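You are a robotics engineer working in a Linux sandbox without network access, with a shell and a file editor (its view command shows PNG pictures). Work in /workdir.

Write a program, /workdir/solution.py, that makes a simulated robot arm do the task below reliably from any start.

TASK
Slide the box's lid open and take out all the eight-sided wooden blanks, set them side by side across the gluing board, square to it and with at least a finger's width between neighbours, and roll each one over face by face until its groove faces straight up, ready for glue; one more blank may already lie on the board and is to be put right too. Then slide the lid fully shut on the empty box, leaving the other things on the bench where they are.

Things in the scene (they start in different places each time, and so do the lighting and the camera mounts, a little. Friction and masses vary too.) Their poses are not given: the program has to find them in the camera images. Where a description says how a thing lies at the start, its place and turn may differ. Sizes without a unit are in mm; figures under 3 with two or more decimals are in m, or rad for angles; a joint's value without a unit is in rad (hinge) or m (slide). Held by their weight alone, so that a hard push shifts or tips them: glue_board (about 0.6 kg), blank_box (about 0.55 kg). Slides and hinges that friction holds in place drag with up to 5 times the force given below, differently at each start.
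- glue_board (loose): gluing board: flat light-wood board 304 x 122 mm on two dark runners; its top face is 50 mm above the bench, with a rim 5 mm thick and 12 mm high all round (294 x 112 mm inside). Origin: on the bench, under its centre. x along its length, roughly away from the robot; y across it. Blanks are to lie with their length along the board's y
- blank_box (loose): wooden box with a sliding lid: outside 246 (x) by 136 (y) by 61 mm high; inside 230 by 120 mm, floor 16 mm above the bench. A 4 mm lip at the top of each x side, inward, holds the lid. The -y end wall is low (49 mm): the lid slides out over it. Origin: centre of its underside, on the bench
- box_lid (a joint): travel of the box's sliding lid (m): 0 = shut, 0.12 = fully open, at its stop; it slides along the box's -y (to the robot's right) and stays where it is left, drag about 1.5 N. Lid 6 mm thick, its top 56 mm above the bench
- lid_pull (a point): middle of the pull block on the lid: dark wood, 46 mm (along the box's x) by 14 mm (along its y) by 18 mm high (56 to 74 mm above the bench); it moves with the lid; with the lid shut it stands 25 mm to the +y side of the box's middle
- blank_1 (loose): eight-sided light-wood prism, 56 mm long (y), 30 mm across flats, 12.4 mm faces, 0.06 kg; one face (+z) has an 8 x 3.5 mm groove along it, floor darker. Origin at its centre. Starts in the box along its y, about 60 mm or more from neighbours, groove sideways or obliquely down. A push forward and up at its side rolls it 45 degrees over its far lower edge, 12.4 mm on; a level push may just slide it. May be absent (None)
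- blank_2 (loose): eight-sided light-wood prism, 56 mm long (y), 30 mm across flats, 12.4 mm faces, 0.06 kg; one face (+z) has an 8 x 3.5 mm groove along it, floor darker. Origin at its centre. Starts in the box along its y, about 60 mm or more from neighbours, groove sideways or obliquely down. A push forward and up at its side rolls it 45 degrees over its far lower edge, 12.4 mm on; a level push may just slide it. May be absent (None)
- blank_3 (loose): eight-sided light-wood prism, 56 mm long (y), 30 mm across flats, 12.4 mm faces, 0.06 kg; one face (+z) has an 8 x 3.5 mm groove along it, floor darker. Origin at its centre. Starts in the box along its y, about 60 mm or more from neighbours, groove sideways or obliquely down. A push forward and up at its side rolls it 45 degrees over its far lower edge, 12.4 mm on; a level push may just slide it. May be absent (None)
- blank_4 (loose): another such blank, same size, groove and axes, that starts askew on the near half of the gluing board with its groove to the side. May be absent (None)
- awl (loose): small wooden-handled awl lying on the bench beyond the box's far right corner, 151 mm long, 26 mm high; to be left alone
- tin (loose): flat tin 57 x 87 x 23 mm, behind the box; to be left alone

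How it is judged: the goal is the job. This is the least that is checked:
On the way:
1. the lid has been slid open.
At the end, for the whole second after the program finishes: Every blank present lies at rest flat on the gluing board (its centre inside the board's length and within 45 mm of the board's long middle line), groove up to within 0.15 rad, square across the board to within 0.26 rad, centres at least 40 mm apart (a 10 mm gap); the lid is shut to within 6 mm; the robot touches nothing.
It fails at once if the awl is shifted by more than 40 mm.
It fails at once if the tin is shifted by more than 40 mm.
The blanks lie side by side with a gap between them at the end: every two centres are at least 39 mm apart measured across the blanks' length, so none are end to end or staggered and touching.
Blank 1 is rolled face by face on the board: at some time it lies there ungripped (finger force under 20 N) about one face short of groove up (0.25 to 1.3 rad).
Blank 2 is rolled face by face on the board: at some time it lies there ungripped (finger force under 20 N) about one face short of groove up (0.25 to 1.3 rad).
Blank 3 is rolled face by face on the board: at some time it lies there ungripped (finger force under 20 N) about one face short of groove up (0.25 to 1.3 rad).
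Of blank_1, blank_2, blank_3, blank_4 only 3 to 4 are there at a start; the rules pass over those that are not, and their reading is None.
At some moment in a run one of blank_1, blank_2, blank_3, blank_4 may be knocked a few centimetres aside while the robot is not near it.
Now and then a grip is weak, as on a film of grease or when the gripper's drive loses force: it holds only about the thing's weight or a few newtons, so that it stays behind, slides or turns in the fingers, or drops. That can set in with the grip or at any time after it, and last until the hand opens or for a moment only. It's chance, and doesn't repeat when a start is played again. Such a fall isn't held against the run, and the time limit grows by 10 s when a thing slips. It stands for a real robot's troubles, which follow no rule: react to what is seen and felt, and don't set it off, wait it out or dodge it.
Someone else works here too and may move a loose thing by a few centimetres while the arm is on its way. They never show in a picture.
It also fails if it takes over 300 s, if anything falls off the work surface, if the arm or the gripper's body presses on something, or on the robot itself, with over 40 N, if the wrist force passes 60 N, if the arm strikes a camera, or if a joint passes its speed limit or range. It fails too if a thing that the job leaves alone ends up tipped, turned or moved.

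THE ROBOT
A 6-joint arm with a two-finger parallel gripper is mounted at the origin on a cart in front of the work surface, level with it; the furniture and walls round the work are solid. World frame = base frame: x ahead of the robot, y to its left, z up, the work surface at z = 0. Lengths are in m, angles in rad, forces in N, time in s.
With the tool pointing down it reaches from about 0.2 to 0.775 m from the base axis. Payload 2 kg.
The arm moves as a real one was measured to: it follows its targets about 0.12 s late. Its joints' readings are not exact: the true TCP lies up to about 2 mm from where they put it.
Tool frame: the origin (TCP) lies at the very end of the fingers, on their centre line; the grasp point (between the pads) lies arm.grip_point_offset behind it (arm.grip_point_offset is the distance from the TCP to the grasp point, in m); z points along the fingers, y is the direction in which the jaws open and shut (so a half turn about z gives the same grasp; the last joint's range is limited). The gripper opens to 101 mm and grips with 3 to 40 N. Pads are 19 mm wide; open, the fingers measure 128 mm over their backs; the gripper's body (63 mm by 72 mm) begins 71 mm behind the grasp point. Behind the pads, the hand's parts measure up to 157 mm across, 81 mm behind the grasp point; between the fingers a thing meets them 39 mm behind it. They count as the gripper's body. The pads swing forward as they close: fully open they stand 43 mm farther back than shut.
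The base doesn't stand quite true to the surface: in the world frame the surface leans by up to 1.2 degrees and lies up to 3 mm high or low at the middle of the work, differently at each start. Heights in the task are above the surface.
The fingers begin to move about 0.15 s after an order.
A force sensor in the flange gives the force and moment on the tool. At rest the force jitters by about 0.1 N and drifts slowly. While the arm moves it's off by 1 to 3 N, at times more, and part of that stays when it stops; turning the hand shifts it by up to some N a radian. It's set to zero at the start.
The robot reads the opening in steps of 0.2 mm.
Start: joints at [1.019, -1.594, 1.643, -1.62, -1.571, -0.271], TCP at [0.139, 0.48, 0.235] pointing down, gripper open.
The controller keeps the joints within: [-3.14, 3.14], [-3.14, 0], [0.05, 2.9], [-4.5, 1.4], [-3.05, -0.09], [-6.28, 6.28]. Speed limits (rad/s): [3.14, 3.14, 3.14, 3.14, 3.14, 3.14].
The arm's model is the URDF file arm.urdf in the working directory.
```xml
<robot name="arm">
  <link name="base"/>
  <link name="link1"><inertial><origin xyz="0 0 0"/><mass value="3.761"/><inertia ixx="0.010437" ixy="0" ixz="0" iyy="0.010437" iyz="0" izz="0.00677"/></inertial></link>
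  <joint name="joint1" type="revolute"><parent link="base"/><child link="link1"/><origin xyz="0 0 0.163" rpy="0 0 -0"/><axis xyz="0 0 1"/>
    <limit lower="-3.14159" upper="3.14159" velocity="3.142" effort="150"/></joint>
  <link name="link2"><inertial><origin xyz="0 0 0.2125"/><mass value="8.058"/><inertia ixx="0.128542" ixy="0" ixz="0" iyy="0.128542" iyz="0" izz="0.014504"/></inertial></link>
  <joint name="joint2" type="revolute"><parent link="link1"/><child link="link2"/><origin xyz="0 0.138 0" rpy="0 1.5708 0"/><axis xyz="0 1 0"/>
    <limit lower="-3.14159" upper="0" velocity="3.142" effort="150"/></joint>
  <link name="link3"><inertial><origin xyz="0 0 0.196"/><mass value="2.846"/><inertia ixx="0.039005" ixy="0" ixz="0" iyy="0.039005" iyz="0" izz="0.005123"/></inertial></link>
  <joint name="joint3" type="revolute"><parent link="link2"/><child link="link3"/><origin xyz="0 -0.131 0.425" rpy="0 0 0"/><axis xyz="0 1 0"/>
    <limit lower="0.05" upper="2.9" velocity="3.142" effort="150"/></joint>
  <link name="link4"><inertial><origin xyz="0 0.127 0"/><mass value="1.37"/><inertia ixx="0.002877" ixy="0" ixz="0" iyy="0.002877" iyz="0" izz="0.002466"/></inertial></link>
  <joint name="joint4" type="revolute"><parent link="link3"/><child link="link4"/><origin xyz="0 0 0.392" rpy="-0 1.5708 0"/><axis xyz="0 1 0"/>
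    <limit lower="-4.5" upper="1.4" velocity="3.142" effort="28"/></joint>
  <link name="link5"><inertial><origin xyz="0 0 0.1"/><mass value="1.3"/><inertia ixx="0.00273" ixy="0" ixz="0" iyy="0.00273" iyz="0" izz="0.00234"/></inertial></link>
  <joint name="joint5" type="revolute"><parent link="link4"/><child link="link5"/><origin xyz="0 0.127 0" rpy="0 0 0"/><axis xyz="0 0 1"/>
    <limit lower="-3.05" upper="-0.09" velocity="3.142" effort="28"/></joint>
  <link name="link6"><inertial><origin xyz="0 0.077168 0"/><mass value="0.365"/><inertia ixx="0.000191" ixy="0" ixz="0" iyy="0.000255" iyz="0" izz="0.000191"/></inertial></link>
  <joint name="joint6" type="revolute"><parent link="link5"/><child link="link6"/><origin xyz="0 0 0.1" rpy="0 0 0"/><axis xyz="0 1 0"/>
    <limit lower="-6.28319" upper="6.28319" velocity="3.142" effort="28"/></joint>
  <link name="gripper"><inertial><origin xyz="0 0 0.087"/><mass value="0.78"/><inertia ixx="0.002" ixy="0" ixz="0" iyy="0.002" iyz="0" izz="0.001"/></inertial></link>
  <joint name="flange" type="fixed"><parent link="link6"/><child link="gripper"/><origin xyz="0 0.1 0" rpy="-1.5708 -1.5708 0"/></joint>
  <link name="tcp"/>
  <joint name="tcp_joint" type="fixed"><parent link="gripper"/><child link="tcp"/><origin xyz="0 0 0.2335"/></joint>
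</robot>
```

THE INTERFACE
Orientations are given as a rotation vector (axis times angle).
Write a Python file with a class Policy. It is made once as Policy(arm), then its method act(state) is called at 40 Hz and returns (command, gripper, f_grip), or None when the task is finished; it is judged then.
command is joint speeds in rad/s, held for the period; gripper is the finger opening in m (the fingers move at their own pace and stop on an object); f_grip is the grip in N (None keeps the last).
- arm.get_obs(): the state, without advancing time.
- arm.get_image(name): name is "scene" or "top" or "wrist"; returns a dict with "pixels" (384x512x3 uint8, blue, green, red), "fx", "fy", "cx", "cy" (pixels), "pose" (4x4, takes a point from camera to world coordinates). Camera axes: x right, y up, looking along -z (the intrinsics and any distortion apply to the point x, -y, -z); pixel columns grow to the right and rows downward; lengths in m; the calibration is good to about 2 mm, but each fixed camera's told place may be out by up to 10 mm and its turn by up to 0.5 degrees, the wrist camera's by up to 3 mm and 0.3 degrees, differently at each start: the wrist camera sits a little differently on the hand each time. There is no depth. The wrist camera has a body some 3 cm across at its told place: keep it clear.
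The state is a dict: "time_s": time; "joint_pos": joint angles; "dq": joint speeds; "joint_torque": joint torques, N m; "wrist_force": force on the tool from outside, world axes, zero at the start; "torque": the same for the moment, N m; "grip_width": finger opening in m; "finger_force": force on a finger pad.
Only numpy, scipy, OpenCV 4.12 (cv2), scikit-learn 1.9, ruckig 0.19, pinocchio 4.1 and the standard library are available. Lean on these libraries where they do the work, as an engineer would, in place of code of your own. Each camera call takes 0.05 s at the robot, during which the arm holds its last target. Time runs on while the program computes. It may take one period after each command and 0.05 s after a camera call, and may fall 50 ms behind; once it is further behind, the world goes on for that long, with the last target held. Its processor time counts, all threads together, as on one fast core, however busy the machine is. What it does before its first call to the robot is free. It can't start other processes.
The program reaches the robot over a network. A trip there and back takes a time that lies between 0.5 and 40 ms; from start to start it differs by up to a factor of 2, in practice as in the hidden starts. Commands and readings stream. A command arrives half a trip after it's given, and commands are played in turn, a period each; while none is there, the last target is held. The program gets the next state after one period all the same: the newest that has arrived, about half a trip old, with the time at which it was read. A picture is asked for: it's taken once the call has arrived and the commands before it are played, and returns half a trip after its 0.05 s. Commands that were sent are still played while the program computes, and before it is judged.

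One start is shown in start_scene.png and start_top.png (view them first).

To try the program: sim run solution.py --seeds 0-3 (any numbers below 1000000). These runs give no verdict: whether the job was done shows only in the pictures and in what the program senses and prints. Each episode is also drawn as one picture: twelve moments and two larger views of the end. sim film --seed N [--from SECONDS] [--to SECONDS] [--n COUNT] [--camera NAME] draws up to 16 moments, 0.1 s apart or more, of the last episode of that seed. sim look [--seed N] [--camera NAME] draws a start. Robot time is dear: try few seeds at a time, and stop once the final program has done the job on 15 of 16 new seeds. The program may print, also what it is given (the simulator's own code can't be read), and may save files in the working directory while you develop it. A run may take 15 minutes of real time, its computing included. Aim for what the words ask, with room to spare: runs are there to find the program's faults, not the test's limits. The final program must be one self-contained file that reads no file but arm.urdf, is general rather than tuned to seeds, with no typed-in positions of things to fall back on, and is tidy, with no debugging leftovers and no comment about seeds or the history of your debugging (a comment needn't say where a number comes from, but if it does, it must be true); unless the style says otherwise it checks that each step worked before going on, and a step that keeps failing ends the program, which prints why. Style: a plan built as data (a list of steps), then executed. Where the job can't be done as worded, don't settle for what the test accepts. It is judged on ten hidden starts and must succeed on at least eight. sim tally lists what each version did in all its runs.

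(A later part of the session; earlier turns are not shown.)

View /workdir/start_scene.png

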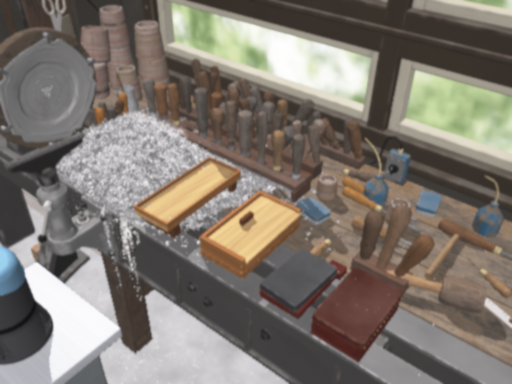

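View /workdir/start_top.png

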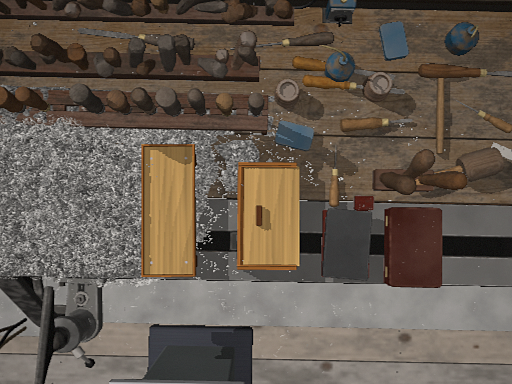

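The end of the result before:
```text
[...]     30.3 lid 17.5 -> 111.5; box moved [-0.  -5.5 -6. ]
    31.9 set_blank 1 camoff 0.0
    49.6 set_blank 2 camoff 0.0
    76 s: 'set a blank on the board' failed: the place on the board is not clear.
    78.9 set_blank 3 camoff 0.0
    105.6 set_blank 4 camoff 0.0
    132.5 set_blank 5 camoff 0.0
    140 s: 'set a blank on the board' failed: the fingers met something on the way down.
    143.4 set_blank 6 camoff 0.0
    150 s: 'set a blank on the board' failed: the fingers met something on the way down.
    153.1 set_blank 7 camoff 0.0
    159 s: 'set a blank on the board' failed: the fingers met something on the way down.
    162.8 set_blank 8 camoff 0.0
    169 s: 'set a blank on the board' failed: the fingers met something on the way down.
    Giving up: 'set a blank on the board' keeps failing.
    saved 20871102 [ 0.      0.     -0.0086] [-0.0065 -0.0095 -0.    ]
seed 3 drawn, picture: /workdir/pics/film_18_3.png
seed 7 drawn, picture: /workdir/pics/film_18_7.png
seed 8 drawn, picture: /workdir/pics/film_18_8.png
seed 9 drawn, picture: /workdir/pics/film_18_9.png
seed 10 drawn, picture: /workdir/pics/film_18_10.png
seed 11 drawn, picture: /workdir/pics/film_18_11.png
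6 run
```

```bash
cd /workdir; for s in 3 7 9 10 11; do sed -n "/^seed $s:/,/saved/p" out.txt | sed 's/\[-2.  -2. /[/' | cut -c1-170 | awk '$1+0>46 || !/ v[0-9]/' | head -48; done
```

View /workdir/pics/film_18_7.png

```text
seed 3: ran (173.27 s, 7.17 s of it while the program computed)
  peaks (forces smoothed over 0.04 s; joint_speed as a share of its limit): {'wrist_N': 37.13, 'joint_speed': 0.84}; upsets: ['blank_4 knocked at 55.8 s']
  printed:
    30.4 lid 13.5 -> 117.5; box moved [-0. -3. -3.]
    32.0 set_blank 1 camoff 0.0
       49.5 v12 ev k=1 [-2.   2.   0.2 -0.3 -0.3  0.3  0.  -2. ]  [94.  1.  0.]
       53.4 v13 ev k=0 [ 2.  -2.   0.   0.5  0.3 -0.1 -0.1 -2. ] up [109.   1.   0.]
    53.4 set_blank 2 camoff 0.4
       54.7 v14 floor 0.05 [([109, 0, 18], True)]
       56.3 v15 floor 0.016 [([61, 5, -35], False), ([1, 5, -52], False), ([-62, -3, 0], False)]
       57.8 v16 ev k=3 [  0.5  1.2 -0.3 -0.2 -0.  -2. ]  [ 62.   5. -35.]
       58.7 v17 ev k=3 [ -0.3  1.1 -0.2  0.   0.5 -2. ]  [ 62.   5. -35.]
       67.3 v18 ev k=3 [  0.   0.7 -0.2 -0.2 -0.3 -2. ]  [ 6. -0.  0.]
       71.3 v19 ev k=6 [ -0.  -0.  -0.2 -0.1  0.  -2. ]  [21.  0. 18.]
       75.3 v20 ev k=1 [-2.   2.  -0.1 -0.  -0.1  0.2  0.  -2. ]  [35.  0.  0.]
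       79.2 v21 ev k=0 [ 2.  -2.   0.   0.  -0.  -0.1 -0.  -2. ] up [50. -0.  0.]
    79.2 set_blank 3 camoff 1.1
       80.5 v22 floor 0.05 [([49, 0, -18], True), ([98, 24, 70], True)]
       82.0 v23 ev k=0 [ 2.  -2.   0.1  0.1  0.5 -0.1 -0.5 -2. ] up [98. 25. 70.]
    84 s: 'set a blank on the board' failed: the blank is not where it should be.
       85.5 v25 floor 0.016 [([0, 6, -70], False), ([-63, -2, 0], False)]
       87.1 v26 floor 0.05 [([98, 24, 18], True), ([50, 0, 0], True)]
    87.1 set_blank 4 camoff 1.1
       88.5 v27 ev k=0 [ 2.  -2.   0.1  0.1  1.   0.6 -0.2 -2. ] up [97. 25. 70.]
       89.4 v28 ev k=0 [ 2.  -2.   0.4  0.4 -0.1  0.  -0.2 -2. ] up [98. 25. 52.]
       96.9 v29 ev k=0 [ 2.  -2.   0.2  0.4  0.1 -0.1 -0.1 -2. ] up [108.  -0. -18.]
    96.9 set_blank 5 camoff 1.1
       98.2 v30 floor 0.05 [([108, 0, 0], True), ([50, 0, 0], True)]
       99.9 v31 floor 0.016 [([1, 6, -70], False), ([-62, -2, 18], False)]
       101.3 v32 ev k=5 [  0.2 -0.2 -0.4  1.4 -0.2 -2. ]  [  0.   6. -70.]
       102.2 v33 ev k=5 [ -0.2  0.1 -0.1  1.5 -0.1 -2. ]  [  1.   6. -70.]
       112.9 v34 ev k=3 [  0.1  0.3 -0.1  0.1 -0.1 -2. ]  [-53.  -1.   0.]
       116.9 v35 ev k=2 [  0.4  0.2 -0.   0.4  0.  -2. ]  [-39.  -0.   0.]
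       120.9 v36 ev k=1 [-2.   2.  -0.   0.  -0.2  0.2  0.1 -2. ]  [-25.  -1.   0.]
       124.9 v37 ev k=0 [ 2.  -2.  -0.  -0.3  0.   0.3  0.2 -2. ] up [-10.  -0.   0.]
    124.9 set_blank 6 camoff 0.7
       127.5 v38 floor 0.05 [([109, -1, 0], True), ([50, 0, -18], True), ([-9, -3, 18], True)]
       129.1 v39 floor 0.016 [([-62, -2, 18], False)]
       130.5 v40 ev k=2 [  0.4 -0.  -0.2 -0.1  0.  -2. ]  [-62.  -3.   0.]
       132.8 v41 ev k=6 [ -0.3  0.  -0.1 -0.   0.3 -2. ]  [-62.   1. -17.]
       135.1 v42 ev k=6 [ -0.4  0.1  0.   0.   0.1 -2. ]  [-62.  -2. -17.]
       145.4 v43 ev k=2 [  0.5  0.3  0.   0.3 -0.1 -2. ]  [-98.   0.  18.]
       149.4 v44 ev k=1 [-2.   2.   0.   0.1  0.  -0.2 -0.  -2. ]  [-85.   0.   0.]
       153.4 v45 ev k=0 [ 2.  -2.  -0.2 -0.   0.1  0.   0.  -2. ] up [-70.  -0.   0.]
       156.1 v46 floor 0.016 []
       157.7 v47 floor 0.05 [([108, 0, 0], True), ([50, 0, 0], True), ([-10, -4, 0], True), ([-69, -4, -18], True)]
       159.3 v48 floor 0.016 []
    170.3 lid 117.5 -> -0.5; box moved [1.  6.5 3. ]
seed 7: ran (148.44 s, 8.08 s of it while the program computed)
  peaks (forces smoothed over 0.04 s; joint_speed as a share of its limit): {'wrist_N': 34.1, 'joint_speed': 0.7}; upsets: ['blank_2 knocked at 37.5 s']
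  printed:
    28 s: 'open the lid' failed: the lid stands 104 mm open.
    36.5 lid 104.0 -> 112.0; box moved [ 0.5 -9.  -3. ]
    38.1 set_blank 1 camoff 0.0
       48.1 v12 ev k=3 [  0.1  0.3 -0.1  0.3 -0.  -2. ]  [ 80.  -1. -17.]
       52.0 v13 ev k=1 [-2.   2.  -0.1  0.2  0.   0.3 -0.2 -2. ]  [92. -1.  0.]
       56.0 v14 ev k=0 [ 2.  -2.  -0.2  0.2  0.   0.2 -0.  -2. ] up [107.   0.   0.]
    56.0 set_blank 2 camoff 1.0
       57.3 v15 floor 0.05 [([106, 1, 18], True)]
       59.0 v16 floor 0.016 [([0, 0, -52], False), ([-100, -14, 0], False), ([62, 2, -35], False)]
       60.5 v17 ev k=6 [  0.2 -0.1 -0.2 -0.1  0.4 -2. ]  [ 62.   3. -35.]
       62.8 v18 ev k=6 [ -0.   0.  -0.  -0.   0.3 -2. ]  [ 63.   7. -35.]
       65.1 v19 ev k=6 [ -0.1  0.1  0.1  0.3  0.7 -2. ]  [ 62.   4. -35.]
       75.5 v20 ev k=2 [  1.1  0.4 -0.2  0.6 -0.1 -2. ]  [21.  0.  0.]
       79.5 v21 ev k=1 [-2.   2.  -0.2  0.3 -0.   0.4 -0.1 -2. ]  [33.  0.  0.]
       83.4 v22 ev k=0 [ 2.  -2.  -0.2  0.5  0.1  0.  -0.1 -2. ] up [49. -1. 18.]
    83.4 set_blank 3 camoff 1.4
       86.1 v23 floor 0.05 [([106, 1, 0], True), ([48, -4, 18], True)]
       87.9 v24 floor 0.016 [([-100, -13, 0], False), ([0, 1, -52], False)]
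       89.3 v25 ev k=5 [ -0.1 -0.2 -0.3  1.3  0.3 -2. ]  [  0.   0. -52.]
       90.2 v26 ev k=5 [ -0.   0.1  0.3  1.3  0.  -2. ]  [ -0.   0. -52.]
       101.1 v27 ev k=3 [ -0.2  0.8  0.1  0.3 -0.2 -2. ]  [-53.  -1.   0.]
       105.0 v28 ev k=2 [  1.1  0.6 -0.2  0.2 -0.2 -2. ]  [-39.  -0.   0.]
       109.0 v29 ev k=1 [-2.   2.  -0.1  0.2 -0.3  0.5  0.1 -2. ]  [-27.  -1.   0.]
       113.0 v30 ev k=0 [ 2.  -2.  -0.2  0.2  0.3  0.1 -0.1 -2. ] up [-12.  -1.   0.]
    113.0 set_blank 4 camoff 1.4
       115.6 v31 floor 0.05 [([106, 1, 0], True), ([48, -3, 18], True), ([-12, -3, 18], True)]
       117.3 v32 floor 0.016 [([-100, -13, -18], False)]
       118.6 v33 ev k=1 [-2.   2.   0.5  1.3 -0.5 -0.3  0.2 -2. ]  [-100.  -13.    0.]
       119.5 v34 ev k=1 [-2.   2.   0.7  0.8 -0.1  0.3  0.  -2. ]  [-99. -13.   0.]
    121 s: 'set a blank on the board' failed: the fingers met something on the way down.
       122.4 v35 floor 0.016 [([-100, -13, 0], False)]
       124.1 v36 floor 0.05 [([106, 1, 18], True), ([-12, -5, 0], True), ([48, -3, 18], True)]
    124.1 set_blank 5 camoff 1.4
       125.7 v37 floor 0.016 [([-101, -13, 0], False)]
       127.1 v38 ev k=1 [-2.   2.   0.9  1.3 -0.4 -0.4  0.1 -2. ]  [-100.  -13.   18.]
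       128.0 v39 ev k=1 [-2.   2.   0.6  1.1 -0.4 -0.  -0.1 -2. ]  [-100.  -13.    0.]
    129 s: 'set a blank on the board' failed: the fingers met something on the way down.
       130.9 v40 floor 0.016 [([-100, -13, 0], False)]
       132.5 v41 floor 0.05 [([106, 1, 18], True), ([48, -3, 35], True), ([-12, -5, 0], True)]
    132.5 set_blank 6 camoff 1.4
       134.3 v42 floor 0.016 [([-100, -14, -18], False)]
       135.7 v43 ev k=1 [-2.   2.   0.5  1.2 -0.5 -0.4  0.2 -2. ]  [-100.  -14.  -18.]
       136.7 v44 ev k=1 [-2.   2.   0.7  0.7 -0.2  0.3 -0.  -2. ]  [-99. -13.   0.]
    138 s: 'set a blank on the board' failed: the fingers met something on the way down.
       139.5 v45 floor 0.016 [([-100, -13, 0], False)]
seed 9: ran (181.28 s, 7.8 s of it while the program computed)
  peaks (forces smoothed over 0.04 s; joint_speed as a share of its limit): {'wrist_N': 36.18, 'joint_speed': 0.71}; upsets: ['blank_4 knocked at 51.8 s']
  printed:
    29.9 lid 0.0 -> 116.0; box moved [ 1. -4.  0.]
    31.6 set_blank 1 camoff 0.0
       49.3 v11 ev k=0 [ 2.  -2.  -0.   0.1 -0.3  0.1 -0.2 -2. ] up [109.  -0.   0.]
    49.3 set_blank 2 camoff -0.3
       50.6 v12 floor 0.05 [([110, 0, 0], True)]
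       52.4 v13 floor 0.016 [([2, 12, -35], False), ([61, -6, -35], False), ([-60, -1, -70], False)]
       53.9 v14 ev k=5 [ -0.   0.2  0.   1.2  0.  -2. ]  [  1.  11. -52.]
       54.8 v15 ev k=5 [  0.1  0.3  0.1  1.1 -0.1 -2. ]  [  1.  11. -35.]
       65.5 v16 ev k=3 [  0.2  1.2 -0.2  0.2 -0.1 -2. ]  [  7.  -0. -18.]
       69.5 v17 ev k=2 [  1.8  0.1 -0.2  0.2 -0.1 -2. ]  [21.  0. -0.]
       73.4 v18 ev k=1 [-2.   2.  -0.   0.  -0.1  0.2 -0.1 -2. ]  [34. -1. 17.]
       77.4 v19 ev k=0 [ 2.  -2.  -0.1  0.1 -0.1  0.2 -0.  -2. ] up [47. -3. 52.]
    77.4 set_blank 3 camoff -0.7
       80.0 v20 floor 0.05 [([81, 28, 962], False), ([48, -5, 52], True)]
       81.7 v21 ev k=2 [  1.4  0.  -0.1  0.   0.3 -2. ]  [ 83.  28. 962.]
       82.6 v22 ev k=2 [  1.1  0.1 -0.2  0.   0.  -2. ]  [ 82.  28. 962.]
       90.5 v23 ev k=2 [  1.4  0.1 -0.2  0.1  0.  -2. ]  [ 99.  -1. -18.]
       94.5 v24 ev k=1 [-2.   2.  -0.1  0.1  0.1  0.1 -0.1 -2. ]  [111.  -0.  -0.]
    94.5 set_blank 4 camoff -0.7
       95.7 v25 floor 0.05 [([47, -5, 52], True), ([112, -1, 0], False)]
       97.3 v26 ev k=1 [-2.   2.   0.1 -0.1 -0.3  0.1  0.1 -2. ]  [111.   0.   0.]
       98.2 v27 ev k=1 [-2.   2.   0.1  0.1 -0.1  0.  -0.1 -2. ]  [111.  -1. -18.]
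       104.8 v28 ev k=1 [-2.   2.   0.1  0.1  0.1 -0.1 -0.2 -2. ]  [99.  1.  0.]
       108.7 v29 ev k=0 [ 2.  -2.   0.   0.  -0.4  0.  -0.2 -2. ] up [113.   1.   0.]
       110.4 v30 floor 0.016 [([61, -6, -18], False), ([-60, -1, -70], False)]
       112.1 v31 floor 0.05 [([114, 1, 17], True), ([47, -5, 52], True)]
    112.1 set_blank 5 camoff -0.7
       113.7 v32 floor 0.016 [([61, -6, -35], False), ([-60, -1, -70], False)]
       115.0 v33 ev k=6 [ -0.  -0.1 -0.2  0.   1.4 -2. ]  [-61.  -1. -70.]
       116.0 v34 ev k=6 [  0.1  0.1 -0.1  0.2  1.3 -2. ]  [-61.  -1. -88.]
       126.6 v35 ev k=2 [  1.5 -0.  -0.1  0.2  0.  -2. ]  [-38.  -1.  17.]
       130.6 v36 ev k=1 [-2.   2.   0.   0.1 -0.1  0.3 -0.  -2. ]  [-26.  -1. -18.]
       134.6 v37 ev k=0 [ 2.  -2.  -0.   0.  -0.1  0.2 -0.1 -2. ] up [-11.   0.  -0.]
    134.6 set_blank 6 camoff -0.3
       137.2 v38 floor 0.05 [([47, -5, 52], True), ([114, 1, 17], True), ([-11, -4, 17], True)]
       138.9 v39 floor 0.016 [([61, -6, -18], False)]
       140.3 v40 ev k=3 [  0.1  1.4 -0.1  0.   0.1 -2. ]  [ 61.  -5. -35.]
       141.2 v41 ev k=3 [  0.2  0.9  0.1  0.  -0.  -2. ]  [ 61.  -5. -35.]
       150.0 v42 ev k=3 [  0.1  1.4 -0.1  0.1 -0.1 -2. ]  [-110.   -0.    0.]
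       154.0 v43 ev k=2 [  1.6  0.1 -0.   0.   0.  -2. ]  [-96.   0.   0.]
       158.0 v44 ev k=1 [-2.   2.   0.   0.1 -0.2  0.1 -0.  -2. ]  [-83.   0.   0.]
       162.0 v45 ev k=0 [ 2.  -2.   0.1  0.  -0.3 -0.  -0.2 -2. ] up [-69.   1. -18.]
       163.6 v46 floor 0.016 []
       165.3 v47 floor 0.05 [([47, -5, 52], True), ([114, 1, 17], True), ([-70, 2, -18], True), ([-11, -4, 17], True)]
       167.0 v48 floor 0.016 []
seed 10: ran (165.05 s, 7.87 s of it while the program computed)
  peaks (forces smoothed over 0.04 s; joint_speed as a share of its limit): {'wrist_N': 36.0, 'joint_speed': 0.71}; upsets: ['blank_2 knocked at 30.4 s']
  printed:
    29.2 lid 8.5 -> 115.5; box moved [ 2. -5.  3.]
    30.9 set_blank 1 camoff 0.0
       48.8 v11 ev k=0 [ 2.  -2.   0.   0.  -0.  -0.1 -0.1 -2. ] up [107.   0.  -0.]
    48.8 set_blank 2 camoff 2.1
       50.0 v12 floor 0.05 [([101, -1, 17], True)]
       51.8 v13 floor 0.016 [([64, -8, -53], False), ([34, 4, 0], False)]
       53.2 v14 ev k=3 [  0.1  1.1 -0.4 -0.2  0.1 -2. ]  [ 34.   4. -35.]
       54.7 v15 ev k=3 [ -0.2  0.1  0.  -0.  -0.2 -2. ]  [ 32.   7. -35.]
    58 s: 'set a blank on the board' failed: the blank slipped from the fingers.
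       60.0 v16 floor 0.016 [([63, -9, -52], False), ([29, 4, -52], False)]
       61.7 v17 floor 0.05 [([102, -1, 17], True)]
    61.7 set_blank 3 camoff 2.1
       63.5 v18 floor 0.016 [([63, -8, -70], False), ([29, 4, -52], False)]
       65.1 v19 ev k=3 [  0.2  1.3 -0.4 -0.3 -0.3 -2. ]  [ 29.   4. -52.]
       66.6 v20 ev k=4 [ -0.  -0.2  0.2  0.1 -0.2 -2. ]  [ 27.   8. -35.]
       76.1 v21 ev k=3 [  0.1  0.8 -0.4 -0.4 -0.5 -2. ]  [10. -3.  0.]
       80.1 v22 ev k=2 [  0.5 -0.4 -0.5 -0.3 -0.2 -2. ]  [23. -2.  0.]
       84.1 v23 ev k=1 [-2.   2.  -0.3 -0.2 -0.3  0.  -0.  -2. ]  [35. -1.  0.]
       88.1 v24 ev k=0 [ 2.  -2.  -0.2 -0.  -0.   0.   0.  -2. ] up [49. -1. 17.]
    88.1 set_blank 4 camoff 2.1
       89.4 v25 floor 0.05 [([49, -2, -35], True), ([101, -1, 18], True)]
       91.2 v26 floor 0.016 [([63, -8, -70], False)]
       92.6 v27 ev k=3 [ -0.1  0.5  0.2  0.5  0.1 -2. ]  [ 64.  -8. -52.]
       94.9 v28 ev k=2 [  0.2  0.2 -0.1  0.   0.1 -2. ]  [ 66.  -3. -52.]
       97.2 v29 ev k=3 [ -0.3  0.7  0.2  0.4  0.1 -2. ]  [ 64.  -9. -70.]
       105.6 v30 ev k=6 [ -0.1  0.3  0.1  0.2  0.8 -2. ]  [-54.   0.   0.]
       109.6 v31 ev k=5 [  0.2  0.1 -0.1  0.4 -0.5 -2. ]  [-37.   1.   0.]
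       113.6 v32 ev k=4 [  0.2  0.3  0.7 -0.2 -0.3 -2. ]  [-22.   1.   0.]
       117.5 v33 ev k=3 [  0.4  0.7 -0.3 -0.3 -0.3 -2. ]  [-9.  1. 18.]
       119.2 v34 floor 0.016 []
       121.0 v35 floor 0.05 [([102, -1, 0], True), ([-10, 1, 0], False), ([48, -3, -35], True)]
    121.0 set_blank 5 camoff 2.8
       122.4 v36 ev k=3 [  0.2  0.7 -0.4 -0.2 -0.1 -2. ]  [-9. -0. 18.]
       124.7 v37 ev k=3 [ -0.   0.5  0.  -0.2  0.1 -2. ]  [-10.   6.   0.]
       127.0 v38 ev k=3 [  0.3  0.8 -0.3 -0.1 -0.3 -2. ]  [-10.   1.   0.]
       134.1 v39 ev k=3 [  0.3  0.7 -0.4 -0.2 -0.3 -2. ]  [-53.   0.   0.]
       138.1 v40 ev k=2 [  0.6 -0.3 -0.5 -0.3 -0.2 -2. ]  [-39.   1.  17.]
       142.0 v41 ev k=1 [-2.   2.  -0.5 -0.3 -0.4  0.   0.1 -2. ]  [-26.   2.  -0.]
       146.0 v42 ev k=0 [ 2.  -2.  -0.   0.  -0.1 -0.1 -0.1 -2. ] up [-11.   2. -18.]
       147.7 v43 floor 0.016 []
       149.4 v44 floor 0.05 [([-8, 1, 0], True), ([104, -1, 17], True), ([52, -2, -35], True)]
       151.2 v45 floor 0.016 []
    161.9 lid 115.5 -> -0.5; box moved [0. 5. 3.]
       163.3 v48 floor 0.05 [([-11, 1, 0], True), ([48, -2, -35], True), ([101, -1, 0], True)]
    Done: 3 blanks lie groove up on the board and the lid is shut.
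seed 11: ran (170.7 s, 10.59 s of it while the program computed)
  peaks (forces smoothed over 0.04 s; joint_speed as a share of its limit): {'wrist_N': 35.21, 'joint_speed': 0.74}; upsets: ['blank_3 knocked at 31.4 s']
  printed:
    30.3 lid 17.5 -> 111.5; box moved [-0.  -5.5 -6. ]
    31.9 set_blank 1 camoff 0.0
       49.6 v11 ev k=0 [ 2.  -2.  -0.   0.  -0.2  0.1  0.4 -2. ] up [110.   0.  18.]
    49.6 set_blank 2 camoff 0.0
       50.9 v12 floor 0.05 [([110, 0, -17], True)]
       52.6 v13 floor 0.016 [([-60, -3, 35], False), ([-2, -8, 18], False), ([99, 19, 18], False)]
       54.0 v14 ev k=3 [ -0.2  0.5  0.2  0.4  0.3 -2. ]  [-2. -8. 35.]
       56.4 v15 ev k=6 [ -0.3  0.3  0.2  0.5  1.4 -2. ]  [-4. -1. 35.]
       58.7 v16 ev k=3 [ -0.4  0.5  0.1  0.4  0.3 -2. ]  [-2. -9. 35.]
    76 s: 'set a blank on the board' failed: the place on the board is not clear.
       77.1 v17 floor 0.016 [([-61, -3, 35], False), ([98, 20, 0], False), ([-3, -9, 35], False)]
       78.9 v18 floor 0.05 [([110, 0, 0], True)]
    78.9 set_blank 3 camoff 0.0
       80.7 v19 floor 0.016 [([-60, -3, 35], False), ([-2, -9, 35], False), ([99, 19, 18], False)]
       82.2 v20 ev k=3 [ -0.3  0.6  0.4  0.4  0.2 -2. ]  [-2. -9. 35.]
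       84.6 v21 ev k=6 [ -0.4  0.3  0.4  0.5  1.3 -2. ]  [-3. -3. 35.]
       86.9 v22 ev k=6 [ -0.2  0.3  0.2  0.4  0.6 -2. ]  [ -2. -10.  35.]
       97.6 v23 ev k=2 [  1.2  0.3  0.1  0.4 -0.2 -2. ]  [21. -1. 18.]
       101.6 v24 ev k=1 [-2.   2.   0.3  0.2 -0.1 -0.1 -0.2 -2. ]  [35. -1. 18.]
       105.6 v25 ev k=0 [ 2.  -2.   0.  -0.2 -0.2  0.1 -0.1 -2. ] up [49. -1.  0.]
    105.6 set_blank 4 camoff 0.0
       108.2 v26 floor 0.05 [([49, -8, 0], True), ([110, 0, 0], True)]
       109.7 v27 floor 0.016 [([-61, -3, 35], False), ([99, 20, 0], False)]
       111.0 v28 ev k=3 [  0.3  1.3 -0.3 -0.1 -0.2 -2. ]  [-61.  -3.  35.]
       112.0 v29 ev k=3 [  0.5  1.  -0.2  0.  -0.  -2. ]  [-60.  -3.  52.]
       120.6 v30 ev k=3 [  0.4  0.9 -0.2 -0.2 -0.3 -2. ]  [-53.   0. -17.]
       124.6 v31 ev k=2 [  0.9 -0.2 -0.4 -0.2 -0.1 -2. ]  [-38.   1.   0.]
       128.5 v32 ev k=1 [-2.   2.   0.1 -0.2 -0.4 -0.2  0.  -2. ]  [-24.   2. -17.]
       132.5 v33 ev k=0 [ 2.  -2.   0.2 -0.2 -0.3 -0.   0.  -2. ] up [-10.   1.   0.]
    132.5 set_blank 5 camoff 0.0
       133.8 v34 floor 0.05 [([-10, 1, 0], True), ([49, -8, 0], True), ([110, 0, 0], True)]
       135.4 v35 floor 0.016 [([98, 20, 0], False)]
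       136.8 v36 ev k=7 [  0.5  0.4 -0.3  0.2  0.2  2. ]  [99. 21.  0.]
       138.3 v37 ev k=0 [ 2.  -2.   0.3  0.2 -0.2 -0.2 -0.5 -2. ] up [94. 24.  0.]
    140 s: 'set a blank on the board' failed: the fingers met something on the way down.
       141.8 v38 floor 0.016 [([99, 20, 0], False)]
       143.4 v39 floor 0.05 [([-10, 1, 0], True), ([110, 0, 0], True), ([49, -8, 0], True)]
    143.4 set_blank 6 camoff 0.0
       145.0 v40 floor 0.016 [([99, 20, 0], False)]
       146.5 v41 ev k=7 [  0.1  0.   0.1  0.1 -0.   2. ]  [98. 21.  0.]
       148.0 v42 ev k=0 [ 2.  -2.   0.1  0.1 -0.  -0.2 -0.3 -2. ] up [94. 25.  0.]
    150 s: 'set a blank on the board' failed: the fingers met something on the way down.
       151.5 v43 floor 0.016 [([99, 20, 17], False)]
       153.1 v44 floor 0.05 [([-10, 1, 0], True), ([110, 0, 0], True), ([49, -8, 0], True)]
    153.1 set_blank 7 camoff 0.0
```

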